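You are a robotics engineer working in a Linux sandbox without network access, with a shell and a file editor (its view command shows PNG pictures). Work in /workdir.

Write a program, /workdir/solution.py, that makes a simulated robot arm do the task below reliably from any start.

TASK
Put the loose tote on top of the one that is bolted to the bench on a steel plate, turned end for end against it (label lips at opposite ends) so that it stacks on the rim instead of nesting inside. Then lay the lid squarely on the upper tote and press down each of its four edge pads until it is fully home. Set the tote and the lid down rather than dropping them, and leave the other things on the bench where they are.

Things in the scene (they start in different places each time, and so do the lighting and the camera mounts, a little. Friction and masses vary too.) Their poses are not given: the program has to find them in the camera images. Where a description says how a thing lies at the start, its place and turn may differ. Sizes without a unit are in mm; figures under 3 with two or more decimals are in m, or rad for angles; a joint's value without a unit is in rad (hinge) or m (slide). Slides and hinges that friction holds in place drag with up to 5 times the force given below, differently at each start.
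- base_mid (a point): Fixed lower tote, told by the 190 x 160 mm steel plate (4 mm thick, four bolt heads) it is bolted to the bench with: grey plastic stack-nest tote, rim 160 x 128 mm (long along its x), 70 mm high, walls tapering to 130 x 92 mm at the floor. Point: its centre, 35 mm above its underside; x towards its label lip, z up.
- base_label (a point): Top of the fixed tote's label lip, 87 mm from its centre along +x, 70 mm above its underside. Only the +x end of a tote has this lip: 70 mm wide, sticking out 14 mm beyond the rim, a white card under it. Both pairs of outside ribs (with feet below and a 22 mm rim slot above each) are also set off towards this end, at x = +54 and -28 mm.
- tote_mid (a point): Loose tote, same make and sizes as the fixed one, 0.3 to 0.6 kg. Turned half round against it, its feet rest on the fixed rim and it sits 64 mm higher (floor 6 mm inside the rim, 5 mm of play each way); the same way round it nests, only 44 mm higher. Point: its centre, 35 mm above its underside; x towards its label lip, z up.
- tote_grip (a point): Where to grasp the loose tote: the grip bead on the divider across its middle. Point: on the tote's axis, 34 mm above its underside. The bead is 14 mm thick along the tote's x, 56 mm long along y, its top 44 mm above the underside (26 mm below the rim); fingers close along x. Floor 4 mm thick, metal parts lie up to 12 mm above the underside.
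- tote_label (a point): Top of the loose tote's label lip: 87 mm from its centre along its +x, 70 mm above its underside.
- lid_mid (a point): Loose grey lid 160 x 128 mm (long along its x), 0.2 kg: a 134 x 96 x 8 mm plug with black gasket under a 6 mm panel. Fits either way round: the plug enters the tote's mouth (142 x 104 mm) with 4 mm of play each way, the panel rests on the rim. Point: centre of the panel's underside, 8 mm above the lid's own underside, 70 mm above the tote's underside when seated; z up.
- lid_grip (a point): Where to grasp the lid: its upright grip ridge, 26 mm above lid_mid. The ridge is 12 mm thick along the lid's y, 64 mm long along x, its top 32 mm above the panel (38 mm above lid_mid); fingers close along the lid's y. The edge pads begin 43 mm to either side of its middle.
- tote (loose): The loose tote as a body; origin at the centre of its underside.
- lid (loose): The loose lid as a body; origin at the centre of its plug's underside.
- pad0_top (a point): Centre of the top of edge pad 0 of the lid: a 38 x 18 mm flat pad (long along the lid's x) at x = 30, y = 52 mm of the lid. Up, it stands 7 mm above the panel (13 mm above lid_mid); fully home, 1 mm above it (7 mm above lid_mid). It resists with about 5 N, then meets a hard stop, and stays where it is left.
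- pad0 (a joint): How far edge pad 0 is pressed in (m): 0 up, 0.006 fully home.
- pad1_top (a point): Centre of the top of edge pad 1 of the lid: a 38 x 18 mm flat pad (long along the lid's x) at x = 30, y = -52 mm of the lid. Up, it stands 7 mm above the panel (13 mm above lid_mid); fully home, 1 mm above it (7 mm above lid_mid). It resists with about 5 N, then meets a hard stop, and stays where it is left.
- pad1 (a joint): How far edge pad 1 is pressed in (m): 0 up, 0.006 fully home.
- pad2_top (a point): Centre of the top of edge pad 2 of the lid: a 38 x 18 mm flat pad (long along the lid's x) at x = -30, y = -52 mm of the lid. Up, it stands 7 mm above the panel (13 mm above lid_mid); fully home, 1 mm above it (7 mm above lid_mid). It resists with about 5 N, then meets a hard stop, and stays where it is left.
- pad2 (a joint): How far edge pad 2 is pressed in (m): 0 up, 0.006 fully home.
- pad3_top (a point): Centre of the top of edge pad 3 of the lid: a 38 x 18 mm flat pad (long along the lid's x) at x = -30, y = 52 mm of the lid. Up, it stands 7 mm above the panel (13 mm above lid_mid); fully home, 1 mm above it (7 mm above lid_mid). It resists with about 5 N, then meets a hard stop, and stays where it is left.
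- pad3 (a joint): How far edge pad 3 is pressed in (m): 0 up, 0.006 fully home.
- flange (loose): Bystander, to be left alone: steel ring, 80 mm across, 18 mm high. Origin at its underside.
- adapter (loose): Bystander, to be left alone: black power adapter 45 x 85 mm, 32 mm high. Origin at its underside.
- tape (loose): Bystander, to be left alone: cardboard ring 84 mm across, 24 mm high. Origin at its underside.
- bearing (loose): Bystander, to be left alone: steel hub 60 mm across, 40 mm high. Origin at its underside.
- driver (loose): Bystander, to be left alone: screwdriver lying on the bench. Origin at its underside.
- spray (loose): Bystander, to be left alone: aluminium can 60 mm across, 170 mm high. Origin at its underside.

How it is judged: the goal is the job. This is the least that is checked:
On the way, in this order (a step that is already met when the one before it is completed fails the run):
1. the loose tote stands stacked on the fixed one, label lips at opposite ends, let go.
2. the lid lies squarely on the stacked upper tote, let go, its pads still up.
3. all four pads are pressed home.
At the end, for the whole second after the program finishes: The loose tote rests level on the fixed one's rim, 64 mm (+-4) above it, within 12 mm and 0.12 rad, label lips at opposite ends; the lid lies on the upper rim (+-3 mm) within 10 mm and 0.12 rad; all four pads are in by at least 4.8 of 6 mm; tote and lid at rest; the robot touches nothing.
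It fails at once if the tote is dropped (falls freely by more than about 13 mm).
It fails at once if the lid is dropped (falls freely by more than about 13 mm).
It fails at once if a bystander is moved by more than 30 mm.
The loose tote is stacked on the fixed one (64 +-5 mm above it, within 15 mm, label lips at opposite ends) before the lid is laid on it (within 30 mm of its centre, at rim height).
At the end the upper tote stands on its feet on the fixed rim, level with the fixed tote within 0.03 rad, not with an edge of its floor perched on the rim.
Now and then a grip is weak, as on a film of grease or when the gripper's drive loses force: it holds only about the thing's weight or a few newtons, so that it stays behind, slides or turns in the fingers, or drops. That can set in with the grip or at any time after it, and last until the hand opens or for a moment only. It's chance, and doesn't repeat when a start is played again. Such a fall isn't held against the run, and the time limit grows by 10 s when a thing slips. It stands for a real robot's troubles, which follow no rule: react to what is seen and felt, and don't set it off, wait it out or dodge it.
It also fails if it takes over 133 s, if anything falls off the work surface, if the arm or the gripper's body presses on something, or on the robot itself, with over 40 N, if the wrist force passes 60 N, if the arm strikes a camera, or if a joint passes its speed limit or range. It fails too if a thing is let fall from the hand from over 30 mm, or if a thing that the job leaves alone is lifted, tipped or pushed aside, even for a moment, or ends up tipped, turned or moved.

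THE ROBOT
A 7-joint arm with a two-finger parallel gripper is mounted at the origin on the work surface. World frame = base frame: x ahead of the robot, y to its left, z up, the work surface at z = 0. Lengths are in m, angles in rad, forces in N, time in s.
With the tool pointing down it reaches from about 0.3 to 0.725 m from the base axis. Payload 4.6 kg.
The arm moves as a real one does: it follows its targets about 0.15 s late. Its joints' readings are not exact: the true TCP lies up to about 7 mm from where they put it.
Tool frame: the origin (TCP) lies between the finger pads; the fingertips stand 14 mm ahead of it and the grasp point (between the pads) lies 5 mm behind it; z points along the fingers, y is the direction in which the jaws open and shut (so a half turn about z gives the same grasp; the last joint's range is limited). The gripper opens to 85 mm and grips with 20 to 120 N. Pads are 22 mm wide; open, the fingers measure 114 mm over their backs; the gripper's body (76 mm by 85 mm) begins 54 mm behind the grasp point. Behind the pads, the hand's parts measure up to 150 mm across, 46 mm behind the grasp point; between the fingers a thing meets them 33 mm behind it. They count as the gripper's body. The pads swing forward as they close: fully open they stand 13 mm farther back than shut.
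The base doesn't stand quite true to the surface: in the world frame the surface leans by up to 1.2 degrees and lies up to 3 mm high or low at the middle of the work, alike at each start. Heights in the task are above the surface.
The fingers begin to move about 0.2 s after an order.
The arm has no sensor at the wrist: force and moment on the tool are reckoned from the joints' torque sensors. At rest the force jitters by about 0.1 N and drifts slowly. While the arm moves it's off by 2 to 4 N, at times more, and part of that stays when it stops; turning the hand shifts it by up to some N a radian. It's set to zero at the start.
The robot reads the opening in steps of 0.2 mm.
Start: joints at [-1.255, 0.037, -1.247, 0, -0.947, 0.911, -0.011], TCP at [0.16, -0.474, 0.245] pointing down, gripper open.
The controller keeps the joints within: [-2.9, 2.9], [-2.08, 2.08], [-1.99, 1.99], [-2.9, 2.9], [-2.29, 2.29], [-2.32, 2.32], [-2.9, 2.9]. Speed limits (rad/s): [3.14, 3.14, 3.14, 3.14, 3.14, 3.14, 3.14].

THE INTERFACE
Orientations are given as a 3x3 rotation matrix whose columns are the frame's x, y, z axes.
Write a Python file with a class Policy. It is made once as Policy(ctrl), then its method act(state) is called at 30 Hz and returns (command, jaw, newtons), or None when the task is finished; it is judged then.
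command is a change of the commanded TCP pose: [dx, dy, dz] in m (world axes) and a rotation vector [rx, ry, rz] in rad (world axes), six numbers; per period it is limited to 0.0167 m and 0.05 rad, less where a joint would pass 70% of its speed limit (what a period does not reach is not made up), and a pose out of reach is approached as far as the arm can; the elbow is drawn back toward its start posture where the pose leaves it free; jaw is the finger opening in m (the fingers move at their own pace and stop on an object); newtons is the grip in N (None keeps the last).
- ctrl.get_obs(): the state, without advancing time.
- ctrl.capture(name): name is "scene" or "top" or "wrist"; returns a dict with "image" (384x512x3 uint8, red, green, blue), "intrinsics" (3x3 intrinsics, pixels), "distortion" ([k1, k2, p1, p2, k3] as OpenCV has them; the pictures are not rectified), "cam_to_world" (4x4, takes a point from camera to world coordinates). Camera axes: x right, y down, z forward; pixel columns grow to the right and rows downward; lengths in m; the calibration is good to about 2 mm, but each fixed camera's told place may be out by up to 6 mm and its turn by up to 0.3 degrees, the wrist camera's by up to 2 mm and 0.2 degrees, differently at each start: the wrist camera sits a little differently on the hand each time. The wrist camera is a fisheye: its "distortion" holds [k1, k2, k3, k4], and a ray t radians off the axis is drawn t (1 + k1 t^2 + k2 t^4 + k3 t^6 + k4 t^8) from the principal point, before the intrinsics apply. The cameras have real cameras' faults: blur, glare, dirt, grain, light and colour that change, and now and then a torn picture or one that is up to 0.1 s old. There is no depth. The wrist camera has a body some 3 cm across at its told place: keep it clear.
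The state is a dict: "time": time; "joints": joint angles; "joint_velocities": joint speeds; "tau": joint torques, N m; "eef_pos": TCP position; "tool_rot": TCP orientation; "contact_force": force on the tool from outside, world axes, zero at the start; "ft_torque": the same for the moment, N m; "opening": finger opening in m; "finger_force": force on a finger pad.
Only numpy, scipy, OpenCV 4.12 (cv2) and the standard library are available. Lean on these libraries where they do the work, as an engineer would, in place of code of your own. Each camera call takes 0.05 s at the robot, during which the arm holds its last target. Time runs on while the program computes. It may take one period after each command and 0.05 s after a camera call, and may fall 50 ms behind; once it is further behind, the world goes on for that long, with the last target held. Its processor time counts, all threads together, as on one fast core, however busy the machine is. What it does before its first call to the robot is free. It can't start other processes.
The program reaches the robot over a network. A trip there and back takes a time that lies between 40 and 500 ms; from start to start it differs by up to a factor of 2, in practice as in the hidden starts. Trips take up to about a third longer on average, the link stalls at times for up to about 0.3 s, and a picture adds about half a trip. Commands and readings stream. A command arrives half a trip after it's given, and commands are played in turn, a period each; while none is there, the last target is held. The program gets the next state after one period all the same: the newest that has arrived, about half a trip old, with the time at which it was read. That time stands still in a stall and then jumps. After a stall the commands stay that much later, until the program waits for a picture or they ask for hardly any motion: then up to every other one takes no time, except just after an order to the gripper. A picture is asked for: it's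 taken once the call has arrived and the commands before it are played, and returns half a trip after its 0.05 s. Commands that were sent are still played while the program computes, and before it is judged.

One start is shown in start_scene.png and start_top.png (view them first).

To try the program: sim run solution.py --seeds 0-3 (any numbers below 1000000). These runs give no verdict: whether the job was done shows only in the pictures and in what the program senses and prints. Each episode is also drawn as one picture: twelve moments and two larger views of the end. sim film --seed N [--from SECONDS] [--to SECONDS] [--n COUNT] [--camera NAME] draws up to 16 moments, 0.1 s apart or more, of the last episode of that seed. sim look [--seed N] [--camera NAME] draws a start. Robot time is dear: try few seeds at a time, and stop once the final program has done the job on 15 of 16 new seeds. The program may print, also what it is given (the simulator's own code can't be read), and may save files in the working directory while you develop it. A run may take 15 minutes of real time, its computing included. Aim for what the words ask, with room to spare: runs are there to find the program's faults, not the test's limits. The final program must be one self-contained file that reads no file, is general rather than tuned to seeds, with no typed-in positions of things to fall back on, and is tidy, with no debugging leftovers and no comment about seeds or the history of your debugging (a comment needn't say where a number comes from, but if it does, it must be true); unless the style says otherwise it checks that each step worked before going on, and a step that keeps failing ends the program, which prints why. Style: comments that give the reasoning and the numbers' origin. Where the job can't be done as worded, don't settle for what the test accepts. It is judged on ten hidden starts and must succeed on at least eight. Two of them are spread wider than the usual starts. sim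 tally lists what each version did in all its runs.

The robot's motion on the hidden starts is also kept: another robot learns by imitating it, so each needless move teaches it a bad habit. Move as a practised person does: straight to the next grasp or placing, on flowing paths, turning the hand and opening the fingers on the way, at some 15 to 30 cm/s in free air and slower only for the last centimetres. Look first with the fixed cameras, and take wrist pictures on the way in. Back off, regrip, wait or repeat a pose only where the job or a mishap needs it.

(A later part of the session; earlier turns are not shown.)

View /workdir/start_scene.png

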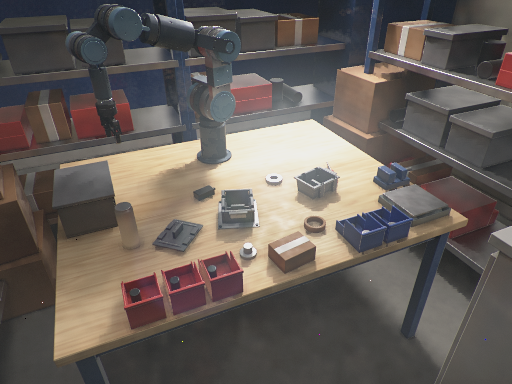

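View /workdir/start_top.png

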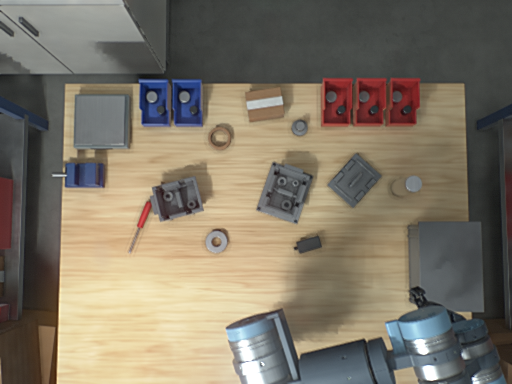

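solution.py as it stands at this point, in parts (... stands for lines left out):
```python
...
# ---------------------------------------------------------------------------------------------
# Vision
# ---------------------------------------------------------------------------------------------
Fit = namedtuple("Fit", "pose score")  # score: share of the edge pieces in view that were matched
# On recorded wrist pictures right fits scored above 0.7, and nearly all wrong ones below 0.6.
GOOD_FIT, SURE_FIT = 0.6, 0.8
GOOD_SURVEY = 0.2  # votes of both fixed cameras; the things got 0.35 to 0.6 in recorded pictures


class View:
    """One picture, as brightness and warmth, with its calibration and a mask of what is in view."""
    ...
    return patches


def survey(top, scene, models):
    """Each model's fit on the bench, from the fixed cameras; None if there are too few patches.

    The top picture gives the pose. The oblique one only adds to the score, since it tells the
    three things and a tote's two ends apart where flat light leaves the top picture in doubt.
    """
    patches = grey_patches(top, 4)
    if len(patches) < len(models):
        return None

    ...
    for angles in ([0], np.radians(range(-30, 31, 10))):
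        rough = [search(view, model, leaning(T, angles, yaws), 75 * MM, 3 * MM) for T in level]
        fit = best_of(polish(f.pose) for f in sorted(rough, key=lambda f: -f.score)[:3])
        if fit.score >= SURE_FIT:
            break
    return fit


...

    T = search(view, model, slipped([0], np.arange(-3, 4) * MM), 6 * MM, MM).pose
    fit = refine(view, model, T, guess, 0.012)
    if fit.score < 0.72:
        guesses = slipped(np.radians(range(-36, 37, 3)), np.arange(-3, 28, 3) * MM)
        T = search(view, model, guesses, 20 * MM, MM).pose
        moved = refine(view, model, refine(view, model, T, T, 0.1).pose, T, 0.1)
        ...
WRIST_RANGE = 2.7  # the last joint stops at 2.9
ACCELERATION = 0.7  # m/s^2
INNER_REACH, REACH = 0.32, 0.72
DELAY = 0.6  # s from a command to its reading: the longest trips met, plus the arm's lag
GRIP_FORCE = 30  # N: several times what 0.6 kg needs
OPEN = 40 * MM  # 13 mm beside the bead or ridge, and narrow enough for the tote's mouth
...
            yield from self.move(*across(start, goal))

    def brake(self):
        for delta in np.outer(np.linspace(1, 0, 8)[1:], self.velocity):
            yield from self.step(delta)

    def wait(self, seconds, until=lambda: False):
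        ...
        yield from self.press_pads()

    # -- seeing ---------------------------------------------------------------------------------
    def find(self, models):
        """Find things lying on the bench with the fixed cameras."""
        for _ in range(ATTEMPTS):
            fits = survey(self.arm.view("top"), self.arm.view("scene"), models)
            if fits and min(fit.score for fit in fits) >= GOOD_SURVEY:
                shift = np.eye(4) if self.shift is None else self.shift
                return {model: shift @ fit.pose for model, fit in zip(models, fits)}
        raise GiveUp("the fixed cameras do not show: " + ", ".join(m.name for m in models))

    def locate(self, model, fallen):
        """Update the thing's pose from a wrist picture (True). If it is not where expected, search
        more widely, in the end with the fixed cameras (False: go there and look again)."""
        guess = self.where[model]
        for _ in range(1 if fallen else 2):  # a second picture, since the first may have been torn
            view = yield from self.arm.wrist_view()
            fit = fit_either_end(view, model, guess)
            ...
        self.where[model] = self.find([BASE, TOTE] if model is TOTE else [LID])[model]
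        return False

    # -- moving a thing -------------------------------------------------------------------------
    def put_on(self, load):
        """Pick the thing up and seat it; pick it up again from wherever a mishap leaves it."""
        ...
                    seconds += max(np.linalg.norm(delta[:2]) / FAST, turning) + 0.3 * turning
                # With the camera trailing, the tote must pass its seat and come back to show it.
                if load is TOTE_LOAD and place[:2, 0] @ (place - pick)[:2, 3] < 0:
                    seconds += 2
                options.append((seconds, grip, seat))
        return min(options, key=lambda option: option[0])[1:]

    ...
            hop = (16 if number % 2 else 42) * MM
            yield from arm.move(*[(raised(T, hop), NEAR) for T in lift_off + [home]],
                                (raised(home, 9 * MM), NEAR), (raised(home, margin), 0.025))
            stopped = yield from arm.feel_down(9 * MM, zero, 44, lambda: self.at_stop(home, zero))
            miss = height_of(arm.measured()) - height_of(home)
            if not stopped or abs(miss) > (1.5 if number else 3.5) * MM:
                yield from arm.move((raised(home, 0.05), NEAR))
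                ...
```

```bash
cd /workdir; python3 - <<'E'
def rep(s,a,b):
    assert s.count(a)==1,(a,s.count(a)); return s.replace(a,b)
s=open('part1.py').read()+open('part2.py').read()
s=rep(s,'''# On recorded wrist pictures right fits scored above 0.7, and nearly all wrong ones below 0.6.
GOOD_FIT, SURE_FIT = 0.6, 0.8
GOOD_SURVEY = 0.2  # votes of both fixed cameras; the things got 0.35 to 0.6 in recorded pictures
''','''# On recorded wrist pictures right fits scored above 0.7, and nearly all wrong ones below 0.6.
# The lower mark serves where a thing is expected, the higher one where it has been searched for.
GOOD_FIT, SURE_FIT = 0.6, 0.7
GOOD_SURVEY = 0.2  # votes of both fixed cameras; the things got 0.35 to 0.6 in recorded pictures
''')
s=rep(s,'''Fit = namedtuple("Fit", "pose score")  # score: share of the edge pieces in view that were matched''',
'''# score: from search() the mean vote per edge piece, from refine() the share of pieces matched
Fit = namedtuple("Fit", "pose score")''')
s=rep(s,'''        if fit.score >= SURE_FIT:
            break
    return fit''','''        if fit.score >= SURE_FIT + 0.1:
            break
    return fit''')
s=rep(s,"    if fit.score < 0.72:\n","    if fit.score < SURE_FIT:  # up to the 25 mm that the fingers overlap the bead or ridge\n")
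# survey / find
s=rep(s,'''def survey(top, scene, models):''','''def survey(top, scene, models, taken):''')
s=rep(s,'''if there are too few patches.

''','''if there are too few patches.

    `taken` lists the poses of things already known, whose patches are passed over.
''')
s=rep(s,'''    patches = grey_patches(top, 4)
''','''    patches = [patch for patch in grey_patches(top, 4)
               if all(np.linalg.norm(T[:2, 3] - patch[:2]) > 0.06 for T in taken)]
''')
s=rep(s,'''survey(self.arm.view("top"), self.arm.view("scene"), models)''','''survey(self.arm.view("top"), self.arm.view("scene"), models, taken)''')
s=rep(s,"def find(self, models):","def find(self, models, taken=()):")
s=rep(s,'''raise GiveUp("the fixed cameras do not show: " + ", ".join(m.name for m in models))''','''raise GiveUp("not found right side up on the bench: " + ", ".join(m.name for m in models))''')
a=s.index("        guess = self.where[model]\n        for _ in range(1 if");b=s.index("    # -- moving a thing")
s=s[:a]+'''        guess, enough = self.where[model], SURE_FIT if fallen else GOOD_FIT
        for _ in range(1 if fallen else 2):  # a second picture, since the first may have been torn
            view = yield from self.arm.wrist_view()
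            fit = fit_either_end(view, model, guess)
            if fit.score >= enough:
                self.where[model] = fit.pose
                if self.shift is None:
                    self.shift = pose((fit.pose - guess)[:3, 3] * (1, 1, 0))
                    for other in (BASE, LID):
                        self.where[other] = self.shift @ self.where[other]
                return True
        fit = fit_askew(view, model, guess, np.arange(0, height_of(guess) + 0.05, 0.012)[-7:])
        if fit.score >= SURE_FIT:
            self.where[model] = fit.pose
            return False
        self.report(f"the {model.name} is not under the hand")
        # Up and back toward the base, so that the arm does not hide the bench from the top camera.
        q = self.arm.q
        x, y = q[:2] * INNER_REACH / np.hypot(*q[:2])
        yield from self.arm.fly_to(on_bench(x, y, q[3], 0.25) @ DOWN)
        self.where.update(self.find([model], taken=[self.where[BASE]]))
        return False

'''+s[b:]
s=rep(s,'''        for delta in np.outer(np.linspace(1, 0, 8)[1:], self.velocity):
''','''        """Come to rest within 0.25 s, but go no lower: what has fallen lies under the fingers."""
        self.velocity[2] = max(self.velocity[2], 0)
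        for delta in np.outer(np.linspace(1, 0, 8)[1:], self.velocity):
''')
s=rep(s,"                    seconds += 2\n","                    seconds += 1\n")
s=rep(s,'''            stopped = yield from arm.feel_down(9 * MM, zero, 44, lambda: self.at_stop(home, zero))
''','''            # 44 N: above the 32 N that the stiffest pad asks for, well below the wrist's 60 N.
            stopped = yield from arm.feel_down(12 * MM, zero, 44, lambda: self.at_stop(home, zero))
''')
s=rep(s,"DELAY = 0.6  # s from a command to its reading: the longest trips met, plus the arm's lag","DELAY = 0.6  # s from a command to its reading: a measured trip of up to 0.45 s, plus the arm's lag")
open('solution.py','w').write(s)
E
rm part1.py part2.py; awk 'length>100' solution.py; cat -n solution.py | sed -n '1,330p'
```

```bash
cd /workdir; cat -n solution.py | sed -n '330,900p'
```

```text
    """Pieces of the edge that faces SIDES[side] at x or y = `at` and runs from start to end (mm)."""
    """Legs from one pose to another: straight, or bowed outward if that passes too near the base."""
     1	"""Stack the loose tote end for end on the bolted one, lay the lid on it, press its four pads.
     2	
     3	The top camera finds the three things to a centimetre or two. That is not enough for 4 to 5 mm of
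     4	play, so every grasp and every placing is aimed with one wrist picture taken on the way in, by
     5	fitting the things' edges. The picture before a placing shows the held thing and its seat together,
     6	so errors of the camera mount and of the joint readings cancel, and a slip in the fingers is seen.
     7	
     8	Lengths are in m unless a name or comment says mm. Poses are 4x4 matrices; a thing's frame has its
     9	origin at the centre of its underside. Sizes are the task's unless a comment says otherwise.
    10	"""
    11	from collections import deque, namedtuple
    12	
    13	import cv2
    14	import numpy as np
    15	from numpy.linalg import inv
    16	from scipy.optimize import least_squares, linear_sum_assignment
    17	from scipy.spatial.transform import Rotation
    18	
    19	cv2.setNumThreads(1)  # the processor time of all threads counts
    20	
    21	MM = 1e-3
    22	DT = 1 / 30
    23	
    24	
    25	def pose(xyz=(0, 0, 0), rotvec=(0, 0, 0)):
    26	    T = np.eye(4)
    27	    T[:3, :3] = Rotation.from_rotvec(rotvec).as_matrix()
    28	    T[:3, 3] = xyz
    29	    return T
    30	
    31	
    32	def apply(T, points):
    33	    return points @ T[:3, :3].T + T[:3, 3]
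    34	
    35	
    36	def yaw_of(T):
    37	    return np.arctan2(T[1, 0], T[0, 0])
    38	
    39	
    40	def wrap(angle):
    41	    return (angle + np.pi) % (2 * np.pi) - np.pi
    42	
    43	
    44	def tilt_between(A, B):
    45	    return np.arccos(np.clip(A[:3, 2] @ B[:3, 2], -1, 1))
    46	
    47	
    48	HALF_TURN = pose(rotvec=(0, 0, np.pi))
    49	
    50	# ---------------------------------------------------------------------------------------------
    51	# Edge models
    52	# ---------------------------------------------------------------------------------------------
    53	OUTLINE, INNER = 0, 1  # outline: unknown background beyond it; inner: a lit top face ends at shade
    54	SIDES = np.array([[1, 0, 0], [-1, 0, 0], [0, 1, 0], [0, -1, 0]], float)
    55	PIECE = 8  # mm of edge averaged into one measurement: beats the grain, still resolves a slot's end
    56	
    57	
    58	def edge(side, at, start, end, z, kind):
    59	    """Pieces of the edge that faces SIDES[side] at x or y = `at` and runs from start to end (mm)."""
    60	    count = max(1, round((end - start) / PIECE))
    61	    along = start + (np.arange(count) + 0.5) * (end - start) / count
    62	    return [((at, a, z) if side < 2 else (a, at, z)) + (side, kind) for a in along]
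    63	
    64	
    65	def box_top(x, y, half_x, half_y, z, kind):
    66	    return (edge(0, x + half_x, y - half_y, y + half_y, z, kind)
    67	            + edge(1, x - half_x, y - half_y, y + half_y, z, kind)
    68	            + edge(2, y + half_y, x - half_x, x + half_x, z, kind)
    69	            + edge(3, y - half_y, x - half_x, x + half_x, z, kind))
    70	
    71	
    72	def tote_edges():
    73	    """Rim, mouth, slots, label lip and bead. Only top faces, which the tote itself never hides."""
    74	    e = edge(1, -80, -64, 64, 70, OUTLINE) + edge(0, 94, -35, 35, 70, OUTLINE)
    75	    e += edge(0, 80, -64, -36, 70, OUTLINE) + edge(0, 80, 36, 64, 70, OUTLINE)
    76	    e += edge(1, 71, -50, 50, 70, INNER) + edge(0, -71, -50, 50, 70, INNER)
    77	    for sign, out, into in ((1, 2, 3), (-1, 3, 2)):
    78	        e += edge(out, sign * 35, 80, 94, 70, OUTLINE) + edge(out, sign * 64, -80, 80, 70, OUTLINE)
    79	        e += edge(into, sign * 52, -69, -41, 70, INNER) + edge(into, sign * 52, -15, 41, 70, INNER)
    80	        for slot in (54, -28):
    81	            for y in (52, 57):  # two pieces each: the slots tell one end of a tote from the other
    82	                span = sorted((sign * y, sign * (y + 5)))
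    83	                e += edge(0, slot - 11, *span, 70, INNER) + edge(1, slot + 11, *span, 70, INNER)
    84	    return e + edge(0, 7, -26, 26, 43, INNER) + edge(1, -7, -26, 26, 43, INNER)
    85	
    86	
    87	PADS = ((30, 52), (-30, 52), (-30, -52), (30, -52))  # mm, in the order they are pressed
    88	
    89	
    90	def lid_edges(pad_height):
    91	    """The panel's outline and the pads, whose grey tops end at black sides."""
    92	    e = box_top(0, 0, 80, 64, 14, OUTLINE)
    93	    for x, y in PADS:
    94	        e += box_top(x, y, 19, 9, pad_height, INNER)
    95	    return e
    96	
    97	
    98	class Model:
    99	    """A thing's edge pieces, and the rectangle (half sizes, height) that it covers from above."""
   100	
   101	    def __init__(self, name, edges, half, top):
   102	        table = np.array(edges, float)
   103	        self.name, self.half, self.top = name, np.array(half) * MM, top * MM
   104	        self.points = table[:, :3] * MM
   105	        self.side, self.kind = table[:, 3].astype(int), table[:, 4].astype(int)
   106	        self.normal = SIDES[self.side]
   107	        self.tangent = np.cross((0, 0, 1), self.normal)
   108	
   109	    def unhidden(self, eye):
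   110	        """Which pieces an eye (in the thing's frame) sees: the rim hides part of the plate."""
   111	        rays = self.points - eye
   112	        at_top = eye + rays * (self.top - eye[2]) / rays[:, 2:]
   113	        covered = (np.abs(at_top[:, :2]) < self.half + 2 * MM).all(axis=1)
   114	        return ~(covered & (self.kind == OUTLINE) & (self.points[:, 2] < self.top - MM))
   115	
   116	
   117	TOTE = Model("tote", tote_edges(), (80, 64), 70)
   118	BASE = Model("fixed tote", tote_edges() + box_top(0, 0, 95, 80, 4, OUTLINE), (80, 64), 70)
   119	LID = Model("lid", lid_edges(21), (80, 64), 14)
   120	LID_SHUT = Model("shut lid", lid_edges(15), (80, 64), 14)
   121	
   122	
   123	# ---------------------------------------------------------------------------------------------
   124	# Vision
   125	# ---------------------------------------------------------------------------------------------
   126	# score: from search() the mean vote per edge piece, from refine() the share of pieces matched
   127	Fit = namedtuple("Fit", "pose score")
   128	# On recorded wrist pictures right fits scored above 0.7, and nearly all wrong ones below 0.6.
   129	# The lower mark serves where a thing is expected, the higher one where it has been searched for.
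   130	GOOD_FIT, SURE_FIT = 0.6, 0.7
   131	GOOD_SURVEY = 0.2  # votes of both fixed cameras; the things got 0.35 to 0.6 in recorded pictures
   132	
   133	
   134	class View:
   135	    """One picture, as brightness and warmth, with its calibration and a mask of what is in view."""
   136	
   137	    def __init__(self, shot, fisheye):
   138	        self.K, self.D = np.array(shot["intrinsics"], float), np.array(shot["distortion"], float)
   139	        self.eye = np.array(shot["cam_to_world"], float)
   140	        self.lens = cv2.fisheye if fisheye else cv2
   141	        # In logarithms a shadow or a change of exposure drops out. Warmth (red and green against
   142	        # blue) is about 0.33 higher on the wood than on the grey things, measured in top pictures.
   143	        logs = np.log(cv2.GaussianBlur(shot["image"].astype(np.float32), (0, 0), 0.7) + 12)
   144	        self.planes = cv2.transform(logs, np.array([[0.33, 0.45, 0.22], [0.65, 0.35, -1]]))
   145	        self.free = np.zeros(logs.shape[:2], np.uint8)
   146	        self.free[3:-3, 3:-3] = 1
   147	
   148	    def project(self, points):
   149	        local = apply(inv(self.eye), points).reshape(-1, 1, 3)
   150	        none = np.zeros(3)
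   151	        if self.lens is cv2:
   152	            return cv2.projectPoints(local, none, none, self.K, self.D)[0][:, 0]
   153	        return cv2.fisheye.projectPoints(local, none, none, self.K, self.D)[0][:, 0]
   154	
   155	    def hide(self, polygon):
   156	        cv2.fillPoly(self.free, [np.round(polygon).astype(np.int32)], 0)
   157	
   158	    def hide_hand(self, opening):
   159	        """Mask the fingers and their links: outlines read off wrist pictures, with a margin."""
   160	        gap = 1100 * opening  # pixels from the middle to a fingertip's inner face
   161	        for sign in (1, -1):
   162	            outline = np.array([(gap - 12, 224), (gap + 26, 224), (gap + 58, 270), (gap + 110, 270),
   163	                                (270, 325), (270, 400), (0, 400), (0, 325), (gap - 12, 325)])
   164	            self.hide(outline * (sign, 1) + (246, 0))
   165	
   166	    def hide_thing(self, model, T, margin=2 * MM):
   167	        corners = np.array([(1, 1), (1, -1), (-1, -1), (-1, 1), (1, 1)]) * (model.half + margin)
   168	        ring = np.vstack([np.linspace(a, b, 8) for a, b in zip(corners, corners[1:])])
   169	        self.hide(self.project(apply(T, np.c_[ring, np.full(len(ring), model.top)])))
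   170	
   171	    def rectify(self, T, half, step):
   172	        """Picture and mask resampled on the xy plane of frame T, `half` cells each way."""
   173	        to_cam = inv(self.eye) @ T
   174	        cells = np.array([[step, 0, -half[0] * step], [0, step, -half[1] * step], [0, 0, 1]])
   175	        H = to_cam[:3, [0, 1, 3]] @ cells
   176	        size = (2 * half[0] + 1, 2 * half[1] + 1)
   177	        u, v = self.lens.initUndistortRectifyMap(self.K, self.D, np.eye(3), inv(H), size,
   178	                                                 cv2.CV_32FC1)
   179	        return (cv2.remap(self.planes, u, v, cv2.INTER_LINEAR, borderMode=cv2.BORDER_REPLICATE),
   180	                cv2.remap(self.free, u, v, cv2.INTER_NEAREST))
   181	
   182	
   183	def edge_strength(change, kind):
   184	    """How well a change of (brightness, warmth) outward across an edge fits that kind of edge."""
   185	    bright, warm = change[..., 0], change[..., 1]
   186	    return np.where(kind == OUTLINE, np.abs(bright) + 1.5 * np.maximum(warm, 0),
   187	                    np.maximum(-bright, 0))
   188	
   189	
   190	def search(view, model, guesses, reach, step):
   191	    """The best of the guessed poses, each shifted up to `reach` in the plane of the first one."""
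   192	    plane = guesses[0] @ pose((0, 0, model.top))
   193	    to_plane = inv(plane)
   194	    n, half = round(reach / step), round((reach + 0.125) / step)
   195	    image, free = view.rectify(plane, (half, half), step)
   196	    free = cv2.erode(free, np.ones((5, 5), np.uint8)) > 0
   197	    along = round(PIECE * MM / step) | 1
   198	    votes = {}
   199	    for side, (nx, ny, _) in enumerate(SIDES):
   200	        change = cv2.Sobel(image, -1, abs(int(nx)), abs(int(ny)), scale=(nx + ny) / 4)
   201	        change = cv2.blur(change, (1, along) if nx else (along, 1))
   202	        for kind in (OUTLINE, INNER):
   203	            strength = edge_strength(change, kind)
   204	            # Saturate, so that many faint edges in the right places outvote a few strong ones.
   205	            vote = strength / (strength + 0.08)
   206	            vote -= cv2.blur(vote, (15, 15))
   207	            votes[side, kind] = cv2.GaussianBlur(np.float32(vote * free), (0, 0), 0.7)
   208	    eye = apply(to_plane, view.eye[:3, 3])
   209	    shown = model.unhidden(eye + (0, 0, model.top))
   210	    best = Fit(guesses[0], -np.inf)
   211	    for guess in guesses:
   212	        rays = apply(to_plane @ guess, model.points[shown]) - eye
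   213	        cells = np.round((eye - rays * eye[2] / rays[:, 2:])[:, :2] / step).astype(int) + half
   214	        total = np.zeros((2 * n + 1, 2 * n + 1), np.float32)
   215	        for (i, j), side, kind in zip(cells, model.side[shown], model.kind[shown]):
   216	            if n <= min(i, j) and max(i, j) <= 2 * half - n:
   217	                total += votes[side, kind][j - n:j + n + 1, i - n:i + n + 1]
   218	        _, peak, _, (i, j) = cv2.minMaxLoc(total)
   219	        if peak / len(cells) > best.score:
   220	            shift = plane[:3, :2] @ (i - n, j - n) * step
   221	            best = Fit(pose(shift) @ guess, peak / len(cells))
   222	    return best
   223	
   224	
   225	def measure_edges(view, model, T, window):
   226	    """Look `window` steps across each edge piece. A step is a pixel, or 0.6 mm if that is more,
   227	    since near things are blurred. Returns per piece: in view, edge found, its pixel, the vector
   228	    that turns a pixel offset into steps across the edge, and a weight."""
   229	    here, out, along = np.split(view.project(apply(T, np.vstack(
   230	        [model.points, model.points + model.normal * MM, model.points + model.tangent * MM]))), 3)
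   231	    along -= here
   232	    per_mm = np.linalg.norm(along, axis=1, keepdims=True)
   233	    step = np.maximum(1, 0.6 * per_mm)
   234	    normal = along[:, ::-1] * (1, -1) / per_mm
   235	    normal *= np.sign(np.sum(normal * (out - here), axis=1, keepdims=True))
   236	    offsets = np.arange(-window - 1.5, window + 1.6, 0.5)
   237	    grid = (here[:, None, None] + along[:, None, None] * np.linspace(-3, 3, 7)[:, None, None]
   238	            + (normal * step)[:, None, None] * offsets[:, None])
   239	    flat = grid.reshape(len(here), -1, 2).astype(np.float32)
   240	    seen = cv2.remap(view.free, flat, None, cv2.INTER_NEAREST).all(axis=1)
   241	    seen &= model.unhidden(apply(inv(T), view.eye[:3, 3]))
   242	    profile = cv2.remap(view.planes, flat, None, cv2.INTER_LINEAR).reshape(grid.shape).mean(axis=1)
   243	    # Back from logarithms, in which a blurred edge is steepest on its dark side.
   244	    profile[..., 0] = np.exp(profile[..., 0] - profile[..., 0].mean(axis=1, keepdims=True))
   245	    strength = edge_strength(profile[:, 4:] - profile[:, :-4], model.kind[:, None])
   246	    offsets = offsets[3:-3]
   247	    left, mid, right = strength[:, :-2], strength[:, 1:-1], strength[:, 2:]
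   248	    peaks = mid * ((mid > left) & (mid >= right))
   249	    pick = np.arange(len(here)), np.argmax(peaks * np.exp(-(offsets / window) ** 2), axis=1)
   250	    left, mid, right = left[pick], mid[pick], right[pick]
   251	    shift = offsets[pick[1]] + 0.25 * (right - left) / np.maximum(2 * mid - left - right, 1e-6)
   252	    found = seen & (peaks[pick] > 0.015)
   253	    return seen, found, here + normal * step * shift[:, None], normal / step, mid / (mid + 0.04)
   254	
   255	
   256	def refine(view, model, T, upright, tilt_sigma):
   257	    """Fit all six freedoms to the edges. The tilt is drawn toward that of the pose `upright`."""
   258	    for window in (5, 3, 2):
   259	        seen, found, target, normal, weight = measure_edges(view, model, T, window)
   260	        if found.sum() < 12:
   261	            return Fit(T, 0.0)
   262	
   263	        def moved(x):
   264	            return T @ pose(x[:3] * MM, x[3:] * 0.01)  # units in which both move edges alike
   265	
   266	        def misses(x):
   267	            pixels = view.project(apply(moved(x), model.points[found]))
   268	            return np.sum((pixels - target[found]) * normal[found], axis=1)
   269	
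   270	        def residuals(x):
   271	            # Cauchy loss on the edges only, for the pieces that took a shadow for their edge.
   272	            miss = misses(x)
   273	            robust = np.sign(miss) * np.sqrt(np.log1p((miss / (0.2 * window)) ** 2))
   274	            lean = (moved(x)[:3, 2] @ upright[:3, :2]) / tilt_sigma
   275	            return np.r_[robust * weight[found], lean, x / 20]
   276	
   277	        x = least_squares(residuals, np.zeros(6), method="lm", max_nfev=60, xtol=1e-2, ftol=1e-3).x
   278	        found[found.nonzero()] = np.abs(misses(x)) < 1.25
   279	        T = moved(x)
   280	    # A pose shifted along one axis still matches the edges that run that way, so the worse way
   281	    # counts double.
   282	    ways = (model.side < 2, model.side >= 2)
   283	    worse, better = sorted(np.sum(found & way) / max(np.sum(seen & way), 8) for way in ways)
   284	    return Fit(T, (2 * worse + better) / 3)
   285	
   286	
   287	def variants(T, yaws=(0,), lifts=(0,)):
   288	    """T itself, then T turned about and shifted along its own z."""
   289	    return [T] + [T @ pose((0, 0, z), (0, 0, a)) for a in yaws for z in lifts if a or z]
   290	
   291	
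   292	# The bench in the world frame: a plane through wrist-camera fits of things lying on it.
   293	BENCH = pose((0.5, 0, 0.004), (0.0185, 0, 0))
   294	
   295	
   296	def on_bench(x, y, yaw, height=0.0):
   297	    return BENCH @ pose((x - BENCH[0, 3], y - BENCH[1, 3], height), (0, 0, yaw))
   298	
   299	
   300	def grey_patches(view, count):
   301	    """Places and turns (modulo a half turn) of the grey rectangles within the arm's reach."""
   302	    step, half = 5 * MM, (90, 170)
   303	    plane = on_bench(0.5, 0, 0, 0.04)
   304	    warmth = view.rectify(plane, half, step)[0][..., 1]
   305	    wood = np.median(warmth[half[1] - 90:half[1] + 90, half[0] - 35:half[0] + 35])
   306	    grey = np.clip((wood - warmth) / 0.3, 0, 1).astype(np.float32)
   307	    yaws = np.arange(0, np.pi, np.pi / 18)
   308	    maps = []
   309	    for yaw in yaws:
   310	        # Grey inside the rim's outline and wood round it, with room between for the plate.
   311	        inner, outer, ring = np.zeros((3, 61, 61), np.float32)
   312	        for mask, size in ((inner, (160, 128)), (outer, (176, 144)), (ring, (226, 194))):
   313	            box = cv2.boxPoints(((30, 30), np.array(size) * MM / step, np.degrees(yaw)))
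   314	            cv2.fillConvexPoly(mask, np.round(box * 16).astype(np.int32), 1, shift=4)
   315	        ring -= outer
   316	        maps.append(cv2.filter2D(grey, -1, inner / inner.sum() - ring / ring.sum()))
   317	    best, turn = np.max(maps, axis=0), np.argmax(maps, axis=0)
   318	    y, x = np.mgrid[-half[1]:half[1] + 1, -half[0]:half[0] + 1] * step
   319	    x = x + plane[0, 3]
   320	    best[(np.hypot(x, y) > 0.78) | (np.hypot(x, y) < 0.25)] = 0
   321	    patches = []
   322	    while len(patches) < count and best.max() > 0.3:
   323	        at = np.unravel_index(np.argmax(best), best.shape)
   324	        patches.append((x[at], y[at], yaws[turn[at]]))
   325	        best[np.hypot(x - x[at], y - y[at]) < 0.12] = 0
   326	    return patches
   327	
   328	
   329	def survey(top, scene, models, taken):
   330	    """Each model's fit on the bench, from the fixed cameras; None if there are too few patches.
```

```text
   330	    """Each model's fit on the bench, from the fixed cameras; None if there are too few patches.
   331	
   332	    `taken` lists the poses of things already known, whose patches are passed over.
   333	    The top picture gives the pose. The oblique one only adds to the score, since it tells the
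   334	    three things and a tote's two ends apart where flat light leaves the top picture in doubt.
   335	    """
   336	    patches = [patch for patch in grey_patches(top, 4)
   337	               if all(np.linalg.norm(T[:2, 3] - patch[:2]) > 0.06 for T in taken)]
   338	    if len(patches) < len(models):
   339	        return None
   340	
   341	    def fit_end(model, T):
   342	        T, score = search(top, model, variants(T, np.radians(range(-9, 10, 3))), 20 * MM, 2.5 * MM)
   343	        return Fit(T, score + search(scene, model, [T], 30 * MM, 2.5 * MM).score)
   344	
   345	    def fit(model, patch):
   346	        T = on_bench(*patch)
   347	        ends = [T] if model is LID else [T, T @ HALF_TURN]
   348	        return max((fit_end(model, end) for end in ends), key=lambda f: f.score)
   349	
   350	    fits = [[fit(model, patch) for patch in patches] for model in models]
   351	    rows, cols = linear_sum_assignment([[f.score for f in row] for row in fits], maximize=True)
   352	    return [fits[r][c] for r, c in zip(rows, cols)]
   353	
   354	
   355	def best_of(fits):
   356	    return max(fits, key=lambda fit: fit.score)
   357	
   358	
   359	def fit_standing(view, model, guess):
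   360	    """Fit a thing within 25 mm of `guess` (the top camera's and the joints' errors added up).
   361	
   362	    One picture gives the tilt only to about a degree, so the guess's tilt is kept unless the
   363	    edges clearly ask for another.
   364	    """
   365	    guesses = variants(guess, np.radians([-4, -2, 0, 2, 4]), np.array([-5, 0, 5]) * MM)
   366	    kept = refine(view, model, search(view, model, guesses, 25 * MM, MM).pose, guess, 0.002)
   367	    free = refine(view, model, kept.pose, guess, 0.03)
   368	    leans = tilt_between(free.pose, guess) > 0.03 and free.score > kept.score + 0.1
   369	    return free if leans else kept
   370	
   371	
   372	def fit_either_end(view, model, guess):
   373	    """As fit_standing, but turn a tote end for end if its slots and lip clearly say so."""
   374	    fit = fit_standing(view, model, guess)
   375	    if model in (TOTE, BASE):
   376	        kept, turned = (search(view, model, [T], 2 * MM, MM).score
   377	                        for T in (fit.pose, fit.pose @ HALF_TURN))
   378	        if turned > 1.15 * kept:  # the right end got 1.24 times the votes or more when measured
   379	            return fit_standing(view, model, fit.pose @ HALF_TURN)
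   380	    return fit
   381	
   382	
   383	def fit_askew(view, model, guess, heights):
   384	    """Wide, slow search for a thing that has fallen: near `guess`, at any of the heights (above
   385	    the bench), turned by up to 30 degrees and leaning by as much."""
   386	    def leaning(T, angles, yaws):
   387	        middle = pose((0, 0, model.top))
   388	        return [T] + [T @ middle @ pose(rotvec=(a, b, 0)) @ pose(rotvec=(0, 0, yaw)) @ inv(middle)
   389	                      for a in angles for b in angles for yaw in yaws if np.hypot(a, b) < 0.6]
   390	
   391	    def polish(T):
   392	        for spread in (1, 0.4):
   393	            near = np.radians([-5, 0, 5]) * spread
   394	            guesses = [g for z in (0, -6 * MM, 6 * MM)
   395	                       for g in leaning(T @ pose((0, 0, z * spread)), near, 0.6 * near)]
   396	            T = search(view, model, guesses, 16 * MM, 1.5 * MM).pose
   397	        return refine(view, model, refine(view, model, T, T, 0.1).pose, T, 0.1)
   398	
   399	    yaws = np.radians(range(-30, 31, 6))
   400	    level = [on_bench(*guess[:2, 3], yaw_of(guess), height) for height in heights]
   401	    for angles in ([0], np.radians(range(-30, 31, 10))):
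   402	        rough = [search(view, model, leaning(T, angles, yaws), 75 * MM, 3 * MM) for T in level]
   403	        fit = best_of(polish(f.pose) for f in sorted(rough, key=lambda f: -f.score)[:3])
   404	        if fit.score >= SURE_FIT + 0.1:
   405	            break
   406	    return fit
   407	
   408	
   409	def fit_held(view, model, guess, hand):
   410	    """Fit a thing in the fingers. Flat pads let it slide, and swing about the line between them."""
   411	    def slipped(swings, slides):
   412	        local = inv(hand) @ guess
   413	        return [guess] + [hand @ pose((0, 0, z), (0, a, 0)) @ local for a in swings for z in slides]
   414	
   415	    T = search(view, model, slipped([0], np.arange(-3, 4) * MM), 6 * MM, MM).pose
   416	    fit = refine(view, model, T, guess, 0.012)
   417	    if fit.score < SURE_FIT:  # up to the 25 mm that the fingers overlap the bead or ridge
   418	        guesses = slipped(np.radians(range(-36, 37, 3)), np.arange(-3, 28, 3) * MM)
   419	        T = search(view, model, guesses, 20 * MM, MM).pose
   420	        moved = refine(view, model, refine(view, model, T, T, 0.1).pose, T, 0.1)
   421	        if moved.score > fit.score + 0.1:
   422	            return moved
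   423	    return fit
   424	
   425	
   426	# ---------------------------------------------------------------------------------------------
   427	# Motion
   428	# ---------------------------------------------------------------------------------------------
   429	DOWN = pose(rotvec=(np.pi, 0, 0))
   430	FAST, NEAR, SLOW = 0.28, 0.15, 0.03  # m/s: free air, between things, the last centimetre
   431	TURN_RATE = 1.25  # rad/s; a command is cut at 1.5
   432	WRIST_RANGE = 2.7  # the last joint stops at 2.9
   433	ACCELERATION = 0.7  # m/s^2
   434	INNER_REACH, REACH = 0.32, 0.72
   435	DELAY = 0.6  # s from a command to its reading: a measured trip of up to 0.45 s, plus the arm's lag
   436	GRIP_FORCE = 30  # N: several times what 0.6 kg needs
   437	OPEN = 40 * MM  # 13 mm beside the bead or ridge, and narrow enough for the tote's mouth
   438	TIP = 14 * MM  # fingertips ahead of the TCP
   439	STIFFNESS = 22e3  # N/m of commanded overrun, measured by touching the bench 0.43 m from the base
   440	
   441	
   442	def wrist_angle(T):
   443	    """The last joint's angle for a hand that points down: 0 with the tool's x facing outward."""
   444	    return wrap(np.arctan2(T[1, 3], T[0, 3]) - yaw_of(T))
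   445	
   446	
   447	def to_vector(T):
   448	    """Hand pose as x, y, z, yaw and two tilts, the yaw unwrapped as the last joint must go."""
   449	    axis = np.cross((0, 0, -1), T[:3, 2])
   450	    tilt = axis / np.sinc(np.arccos(np.clip(-T[2, 2], -1, 1)) / np.pi)
   451	    level = pose(rotvec=-tilt) @ T
   452	    level[:3, 3] = T[:3, 3]
   453	    return np.r_[T[:3, 3], np.arctan2(T[1, 3], T[0, 3]) - wrist_angle(level), tilt[:2]]
   454	
   455	
   456	def to_pose(q):
   457	    return pose(q[:3], (q[4], q[5], 0)) @ pose(rotvec=(0, 0, q[3])) @ DOWN
   458	
   459	
   460	def raised(T, height):
   461	    """T moved along the bench's normal."""
   462	    return pose(BENCH[:3, 2] * height) @ T
   463	
   464	
   465	def height_of(T):
   466	    return (T[:3, 3] - BENCH[:3, 3]) @ BENCH[:3, 2]
   467	
   468	
   469	def at_height(T, height):
   470	    return raised(T, height - height_of(T))
   471	
   472	
   473	def within_reach(T):
   474	    T = T.copy()
   475	    T[:2, 3] *= min(1, REACH / np.hypot(*T[:2, 3]))
   476	    return T
   477	
   478	
   479	def plan_steps(start, legs):
   480	    """Per-period steps through the (pose, speed) legs. Each leg speeds up while the one before it
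   481	    slows down, so the hand rounds the corners without stopping."""
   482	    steps, at, last_ramp = np.zeros((0, 6)), start, 0
   483	    for goal, speed in legs:
   484	        goal = to_vector(goal)
   485	        delta, at = goal - at, goal
   486	        length, turn = np.linalg.norm(delta[:3]), np.linalg.norm(delta[3:])
   487	        cruise = max(length / speed, turn / TURN_RATE)
   488	        ramp = min(0.45, 0.15 + speed, np.sqrt(max(length, 0.1 * turn) / ACCELERATION))
   489	        ramp_count = max(2, round(ramp / DT))
   490	        profile = np.convolve(np.ones(max(ramp_count, int(np.ceil(cruise / DT)))),
   491	                              np.hanning(ramp_count + 2)[1:-1])
   492	        first = len(steps) - min(last_ramp, ramp_count)
   493	        steps = np.pad(steps, ((0, first + len(profile) - len(steps)), (0, 0)))
   494	        steps[first:] += np.outer(profile / profile.sum(), delta)
   495	        last_ramp = ramp_count
   496	    return steps
   497	
   498	
   499	def across(start, goal):
   500	    """Legs from one pose to another: straight, or bowed outward if that passes too near the base."""
   501	    a, b = to_vector(start), to_vector(goal)
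   502	    share = -a[:2] @ (b - a)[:2] / max(np.sum((b - a)[:2] ** 2), 1e-9)
   503	    nearest = a + share * (b - a)
   504	    radius = np.hypot(*nearest[:2])
   505	    if not 0.1 < share < 0.9 or radius > INNER_REACH:
   506	        return [(goal, FAST)]
   507	    nearest[:2] *= (INNER_REACH + 0.02) / radius
   508	    return [(to_pose(nearest), FAST), (goal, FAST)]
   509	
   510	
   511	class GiveUp(Exception):
   512	    """The job cannot go on; the message says why."""
   513	
   514	
   515	class Lost(Exception):
   516	    """The fingers have shut on nothing."""
   517	
   518	
   519	class Arm:
   520	    """The robot as seen by a script. Its moving methods are generators: each `yield` is one period.
   521	
   522	    The readings lag the commands by about DELAY, so moves are planned ahead from the commanded
   523	    pose, and only grips and contacts wait for readings.
   524	    """
   525	
   526	    def __init__(self, ctrl, state):
   527	        self.ctrl, self.state = ctrl, state
   528	        self.q = to_vector(self.measured())
   529	        self.velocity = np.zeros(6)
   530	        self.jaw = OPEN
   531	        self.least_opening = None  # set while a thing is held
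   532	        self.touches = deque(maxlen=150)  # recent (height, upward force) readings
   533	
   534	    def measured(self):
   535	        T = pose(self.state["eef_pos"])
   536	        T[:3, :3] = self.state["tool_rot"]
   537	        return T
   538	
   539	    def commanded(self):
   540	        return to_pose(self.q)
   541	
   542	    def force_up(self):
   543	        return self.state["contact_force"] @ BENCH[:3, 2]
   544	
   545	    def step(self, delta):
   546	        before = self.commanded()
   547	        self.q, self.velocity = self.q + delta, delta
   548	        turn = Rotation.from_matrix(self.commanded()[:3, :3] @ before[:3, :3].T).as_rotvec()
   549	        self.state = yield np.r_[delta[:3], turn], self.jaw, GRIP_FORCE
   550	        self.touches.append((height_of(self.measured()), self.force_up()))
   551	        self.check_grip()
   552	
   553	    def check_grip(self):
   554	        if self.least_opening is not None and self.state["opening"] < self.least_opening:
   555	            self.least_opening = None
   556	            raise Lost
   557	
   558	    def move(self, *legs):
   559	        for delta in plan_steps(self.q, legs):
   560	            yield from self.step(delta)
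   561	
   562	    def fly_to(self, goal):
   563	        """Empty hand to `goal`, coming down late so as to stay above the things on the way."""
   564	        start = self.commanded()
   565	        extra = height_of(start) - height_of(goal)
   566	        if extra > 0.02:
   567	            yield from self.move(*across(start, raised(goal, 0.6 * extra)), (goal, NEAR))
   568	        elif extra < -0.02:
   569	            above = raised(start, -extra)
   570	            yield from self.move((above, FAST), *across(above, goal))
   571	        else:
   572	            yield from self.move(*across(start, goal))
   573	
   574	    def brake(self):
   575	        """Come to rest within 0.25 s, but go no lower: what has fallen lies under the fingers."""
   576	        self.velocity[2] = max(self.velocity[2], 0)
   577	        for delta in np.outer(np.linspace(1, 0, 8)[1:], self.velocity):
   578	            yield from self.step(delta)
   579	
   580	    def wait(self, seconds, until=lambda: False):
   581	        """Hold still; True as soon as `until` holds, False when the time is up."""
   582	        for _ in range(round(seconds / DT)):
   583	            if until():
   584	                return True
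   585	            yield from self.step(np.zeros(6))
   586	        return False
   587	
   588	    def view(self, camera):
   589	        view = View(self.ctrl.capture(camera), fisheye=camera == "wrist")
   590	        self.state = self.ctrl.get_obs()
   591	        return view
   592	
   593	    def wrist_view(self):
   594	        """A picture can be 0.1 s old and the arm lags 0.15 s, so let it come to rest first."""
   595	        yield from self.wait(0.25)
   596	        view = self.view("wrist")
   597	        error = to_vector(self.measured()) - self.q
   598	        if np.linalg.norm(error[:3]) > 1.5 * MM or np.linalg.norm(error[3:]) > 0.01:
   599	            # Still moving after a stall, or the controller has dropped what it could not reach.
   600	            view = self.view("wrist")
   601	            self.q = to_vector(self.measured())
   602	        self.check_grip()
   603	        view.hide_hand(self.state["opening"])
   604	        return view
   605	
   606	    def feel_down(self, depth, zero, limit, felt):
   607	        """Creep down until felt() holds (True), or for `depth` (False).
   608	
   609	        The steps that the readings do not show yet are kept so small that the upward force would
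   610	        stay within `limit` of `zero` even if all of them ran into something rigid.
   611	        """
   612	        count = round(DELAY / DT)
   613	        unseen = deque([0.0] * (count - 1), count - 1)
   614	        gone, stale, stamp, idle = 0.0, 0, None, 0
   615	        while not felt():
   616	            stale = stale + 1 if self.state["time"] == stamp else 0
   617	            stamp = self.state["time"]
   618	            advance = 0.0
   619	            if stale <= 2:  # else the link has stalled
   620	                room = (limit - max(self.force_up() - zero, 0)) / STIFFNESS
   621	                advance = max(0, min(room / count, room - sum(unseen), depth - gone))
   622	                unseen.append(advance)
   623	                idle = 0 if advance > 1e-6 else idle + 1
   624	            if idle > count:
   625	                return False
   626	            gone += advance
   627	            yield from self.step(np.r_[-advance * BENCH[:3, 2], 0, 0, 0])
   628	        return True
   629	
   630	
   631	# ---------------------------------------------------------------------------------------------
   632	# The job
   633	# ---------------------------------------------------------------------------------------------
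   634	ATTEMPTS = 4
< truncated lines 306-329 >
...ff)) < 0.08 and tilt_between(seat, thing) < 0.03)
   659	
   660	
   661	class Policy:
   662	    def __init__(self, ctrl):
   663	        self.ctrl = ctrl
   664	        self.arm = self.script = None
   665	        self.where = {}  # model -> latest pose
   666	        self.shift = None  # from where the top camera puts things to where the hand finds them
   667	
   668	    def act(self, state):
   669	        try:
   670	            if self.script is None:
   671	                self.arm = Arm(self.ctrl, state)
   672	                self.script = self.job()
   673	                return next(self.script)
   674	            return self.script.send(state)
   675	        except StopIteration:
   676	            self.report("done: tote stacked, lid on, four pads home")
   677	        except GiveUp as reason:
   678	            self.report(f"stopped: {reason}")
   679	        return None
   680	
   681	    def report(self, text):
   682	        print(f"{self.arm.state['time']:.1f} s: {text}")
   683	
   684	    def job(self):
   685	        self.where = self.find([BASE, TOTE, LID])
   686	        yield from self.put_on(TOTE_LOAD)
   687	        yield from self.put_on(LID_LOAD)
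   688	        yield from self.press_pads()
   689	
   690	    # -- seeing ---------------------------------------------------------------------------------
   691	    def find(self, models, taken=()):
   692	        """Find things lying on the bench with the fixed cameras."""
   693	        for _ in range(ATTEMPTS):
   694	            fits = survey(self.arm.view("top"), self.arm.view("scene"), models, taken)
   695	            if fits and min(fit.score for fit in fits) >= GOOD_SURVEY:
   696	                shift = np.eye(4) if self.shift is None else self.shift
   697	                return {model: shift @ fit.pose for model, fit in zip(models, fits)}
   698	        raise GiveUp("not found right side up on the bench: " + ", ".join(m.name for m in models))
   699	
   700	    def locate(self, model, fallen):
   701	        """Update the thing's pose from a wrist picture (True). If it is not where expected, search
   702	        more widely, in the end with the fixed cameras (False: go there and look again)."""
   703	        guess, enough = self.where[model], SURE_FIT if fallen else GOOD_FIT
   704	        for _ in range(1 if fallen else 2):  # a second picture, since the first may have been torn
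   705	            view = yield from self.arm.wrist_view()
   706	            fit = fit_either_end(view, model, guess)
   707	            if fit.score >= enough:
   708	                self.where[model] = fit.pose
   709	                if self.shift is None:
   710	                    self.shift = pose((fit.pose - guess)[:3, 3] * (1, 1, 0))
   711	                    for other in (BASE, LID):
   712	                        self.where[other] = self.shift @ self.where[other]
   713	                return True
   714	        fit = fit_askew(view, model, guess, np.arange(0, height_of(guess) + 0.05, 0.012)[-7:])
   715	        if fit.score >= SURE_FIT:
   716	            self.where[model] = fit.pose
   717	            return False
   718	        self.report(f"the {model.name} is not under the hand")
   719	        # Up and back toward the base, so that the arm does not hide the bench from the top camera.
   720	        q = self.arm.q
   721	        x, y = q[:2] * INNER_REACH / np.hypot(*q[:2])
   722	        yield from self.arm.fly_to(on_bench(x, y, q[3], 0.25) @ DOWN)
   723	        self.where.update(self.find([model], taken=[self.where[BASE]]))
   724	        return False
   725	
   726	    # -- moving a thing -------------------------------------------------------------------------
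   727	    def put_on(self, load):
   728	        """Pick the thing up and seat it; pick it up again from wherever a mishap leaves it."""
   729	        arm, model = self.arm, load.model
   730	        seen = fallen = False
   731	        grasps = looks = 0
   732	        while not (seen and any(is_seated(self.where[model], self.where[load.onto] @ seat)
   733	                                for seat in load.seats)):
   734	            if grasps == ATTEMPTS + 1:
   735	                raise GiveUp(f"the {model.name} is not seated after {grasps} grasps")
   736	            if looks == ATTEMPTS + 1:
   737	                raise GiveUp(f"the wrist camera does not find the {model.name}")
   738	            grip, seat = self.choose_grip(load)
   739	            hover = self.hover_pose(load, grip)
   740	            distance, angle = difference(hover, arm.commanded())
   741	            if not seen or distance > 0.035 or angle > 0.15:
   742	                yield from arm.fly_to(hover)
   743	                seen = yield from self.locate(model, fallen)
   744	                fallen, looks = False, looks + 1
   745	                continue
   746	            grasps, looks = grasps + 1, 0
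   747	            try:
   748	                yield from self.grasp(load, grip)
   749	                yield from self.carry_and_set_down(load, grip, seat)
   750	            except Lost:
   751	                self.report(f"the {model.name} has slipped out of the fingers")
   752	                self.where[model] = self.landing(load, arm.measured() @ inv(grip))
   753	                arm.jaw, seen, fallen = OPEN, False, True
   754	                yield from arm.brake()
   755	                continue
   756	            self.where[model] = self.where[load.onto] @ seat
   757	            yield from arm.move((raised(arm.commanded(), 0.045), FAST),
   758	                                (within_reach(raised(self.where[model] @ grip, 0.09)), FAST))
   759	            seen = yield from self.locate(model, fallen)
   760	
   761	    def hover_pose(self, load, grip):
   762	        """Above the grasp; near the seat also above that, as a fallen thing's place is a guess."""
   763	        hover = self.where[load.model] @ grip @ pose((0, 0, -HOVER))
   764	        onto = self.where[load.onto]
   765	        if np.linalg.norm((hover - onto)[:2, 3]) < 0.16:
   766	            hover = at_height(hover, max(height_of(hover), height_of(onto) + load.onto.top + 0.04))
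   767	        return within_reach(hover)
   768	
   769	    def landing(self, load, lost_at):
   770	        """Where a lost thing should be: where it was, or under the place where it was lost."""
   771	        start = self.where[load.model]
   772	        if np.linalg.norm((lost_at - start)[:2, 3]) < 0.03:
   773	            return start
   774	        seat = self.where[load.onto] @ load.seats[0]
   775	        on_seat = np.linalg.norm((lost_at - seat)[:2, 3]) < 0.075
   776	        return on_bench(*lost_at[:2, 3], yaw_of(lost_at), height_of(seat) if on_seat else 0)
   777	
   778	    def choose_grip(self, load):
   779	        """The quicker of the two grasps (and seats) that keeps the last joint within its range."""
   780	        options = []
   781	        for grip in (load.grip, HALF_TURN @ load.grip):
   782	            for seat in load.seats:
   783	                now, pick = self.arm.commanded(), self.where[load.model] @ grip
   784	                place = self.where[load.onto] @ seat @ grip
   785	                excess = max(abs(wrist_angle(pick)), abs(wrist_angle(place))) - WRIST_RANGE
   786	                seconds = 100 * max(0, excess)
   787	                for a, b in ((now, pick), (pick, place)):
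   788	                    delta = to_vector(b) - to_vector(a)
   789	                    turning = abs(delta[3]) / TURN_RATE
   790	                    seconds += max(np.linalg.norm(delta[:2]) / FAST, turning) + 0.3 * turning
   791	                # With the camera trailing, the tote must pass its seat and come back to show it.
   792	                if load is TOTE_LOAD and place[:2, 0] @ (place - pick)[:2, 3] < 0:
   793	                    seconds += 1
   794	                options.append((seconds, grip, seat))
   795	        return min(options, key=lambda option: option[0])[1:]
   796	
   797	    def grasp(self, load, grip):
   798	        """Go down and close; close once more if the fingers do not feel a firm grip."""
   799	        arm, hand = self.arm, self.where[load.model] @ grip
   800	        yield from arm.move((hand @ pose((0, 0, -0.04)), FAST), (hand, 0.1))
   801	        for _ in range(2):
   802	            arm.jaw, arm.least_opening = 0.0, load.width - 5 * MM
   803	            if (yield from arm.wait(1.8, lambda: arm.state["opening"] < load.width + 2 * MM
   804	                                    and arm.state["finger_force"] > GRIP_FORCE / 2)):
   805	                return
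   806	            self.report(f"no firm grip on the {load.model.name}")
   807	            yield from self.let_go(load)
   808	        raise GiveUp(f"the fingers get no firm grip on the {load.model.name}")
   809	
   810	    def let_go(self, load):
   811	        arm = self.arm
   812	        arm.jaw, arm.least_opening = OPEN, None
   813	        # The fingers start 0.2 s late: time enough to take back the overrun into the contact.
   814	        yield from arm.move((at_height(arm.commanded(), height_of(arm.measured())), SLOW))
   815	        if not (yield from arm.wait(2, lambda: arm.state["opening"] > load.width + 3 * MM)):
   816	            raise GiveUp("the fingers do not open")
   817	
   818	    def viewing_stop(self, load, grip, seat, farther):
   819	        """The hand's pose short of the seat, from which the camera sees it past the held thing.
   820	
   821	        The offset is small, so that the thing stays over the plate, away from tall neighbours,
   822	        and would fall on the rim rather than off it.
   823	        """
   824	        above = raised(self.where[load.onto] @ seat @ grip, load.entry + CLEAR)
   825	        if load is TOTE_LOAD:  # the tote fills the picture but for a strip on the camera's side
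   826	            return within_reach(above @ pose((-30 * MM - farther, 0, 0)))
   827	        side = 1 if above[:2, 1] @ (self.arm.commanded() - above)[:2, 3] > 0 else -1
   828	        return within_reach(above @ pose((-20 * MM, side * (50 * MM + farther), 0)))
   829	
   830	    def see_held(self, load, grip):
   831	        """Take a picture; return it with the held thing masked, and the grip as it now is."""
   832	        for _ in range(ATTEMPTS):
   833	            view = yield from self.arm.wrist_view()
   834	            hand = self.arm.measured()
   835	            fit = fit_held(view, load.model, hand @ inv(grip), hand)
   836	            if fit.score >= GOOD_FIT:
   837	                view.hide_thing(load.model, fit.pose)
   838	                return view, inv(fit.pose) @ hand
   839	        raise GiveUp(f"the {load.model.name} cannot be made out in the fingers")
   840	
   841	    def see_seat(self, load, grip, seat):
   842	        """Go to the viewing stop and measure both the seat and the grip; return the grip."""
   843	        arm = self.arm
   844	        for attempt in range(ATTEMPTS):
   845	            start, stop = arm.commanded(), self.viewing_stop(load, grip, seat, attempt * 8 * MM)
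   846	            # At first at least 60 mm up, which frees a thing that has fallen into the mouth.
   847	            lifted = raised(start, max(height_of(stop) - height_of(start), 0 if attempt else 0.06))
   848	            yield from arm.move((lifted, FAST), *across(lifted, stop))
   849	            view, grip = yield from self.see_held(load, grip)
   850	            guess = self.where[load.onto]
   851	            fit = fit_either_end(view, load.onto, guess)
   852	            if fit.score >= GOOD_FIT:
   853	                # The seat stands level on the bench; this strip of it says little about tilt.
   854	                self.where[load.onto] = on_bench(*fit.pose[:2, 3], yaw_of(fit.pose))
   855	                self.where[load.onto][:3, 3] = fit.pose[:3, 3]
   856	                if difference(fit.pose, guess)[1] < 1:  # else its label is at the other end
   857	                    return grip
   858	        raise GiveUp(f"the {load.onto.name} cannot be made out under the {load.model.name}")
   859	
   860	    def carry_and_set_down(self, load, grip, seat):
   861	        arm = self.arm
   862	        for _ in range(ATTEMPTS):
   863	            planned, grip = grip, (yield from self.see_seat(load, grip, seat))
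   864	            target = self.where[load.onto] @ seat
   865	            slide, swing = difference(planned, grip)
   866	            if slide > 5 * MM or swing > 0.05:
   867	                # It may still be moving: check again just above the mouth, where a fall is short.
   868	                self.report(f"the {load.model.name} has moved in the fingers")
   869	                yield from arm.move((raised(target @ grip, load.entry + 25 * MM), NEAR),
   870	                                    (raised(target @ grip, load.entry + 12 * MM), NEAR))
   871	                _, grip = yield from self.see_held(load, grip)
   872	            goal, zero = target @ grip, arm.force_up()
   873	            height = min(height_of(arm.commanded()) - height_of(goal), load.entry + 20 * MM)
   874	            yield from arm.move((raised(goal, height), NEAR),
   875	                                (raised(goal, load.entry + 4 * MM), 0.08),
   876	                                (raised(goal, 2 * MM), SLOW))
   877	            # A weak grip slides without building up 6 N, so arriving unfelt is no failure.
   878	            yield from arm.feel_down(5 * MM, zero, 30, lambda: arm.force_up() - zero > 6)
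   879	            if height_of(arm.measured()) - height_of(goal) < 3.5 * MM:
   880	                yield from self.let_go(load)
   881	                return
   882	            self.report(f"the {load.model.name} has met the rim too early")
   883	        raise GiveUp(f"the {load.model.name} does not go into its seat")
   884	
   885	    # -- the pads -------------------------------------------------------------------------------
   886	    def press_pads(self):
   887	        """Press each pad with the shut fingertips, going round the lid."""
   888	        arm, lid = self.arm, self.where[LID]
   889	        if abs(wrap(yaw_of(lid) - yaw_of(arm.commanded()))) > np.pi / 2:
   890	            lid = lid @ HALF_TURN
   891	        arm.jaw = 0.0
   892	        zero, lift_off = arm.force_up(), []
   893	        # The wrist camera's place is good to 2 mm only: the first stop corrects the height.
   894	        correction, margin = 0.0, 1.5 * MM
   895	        for number, (x, y) in enumerate(PADS):
   896	            # 3 mm toward the lid's middle keeps the push inside the upper tote's feet.
   897	            tips = (x - 3 * np.sign(x), y - np.sign(y), 15)
   898	            home = lid @ pose(np.array(tips) * MM + (0, 0, TIP + correction)) @ DOWN
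   899	            # Every other hop crosses the ridge, whose top is 31 mm above a pad that is home.
   900	            hop = (16 if number % 2 else 42) * MM
```

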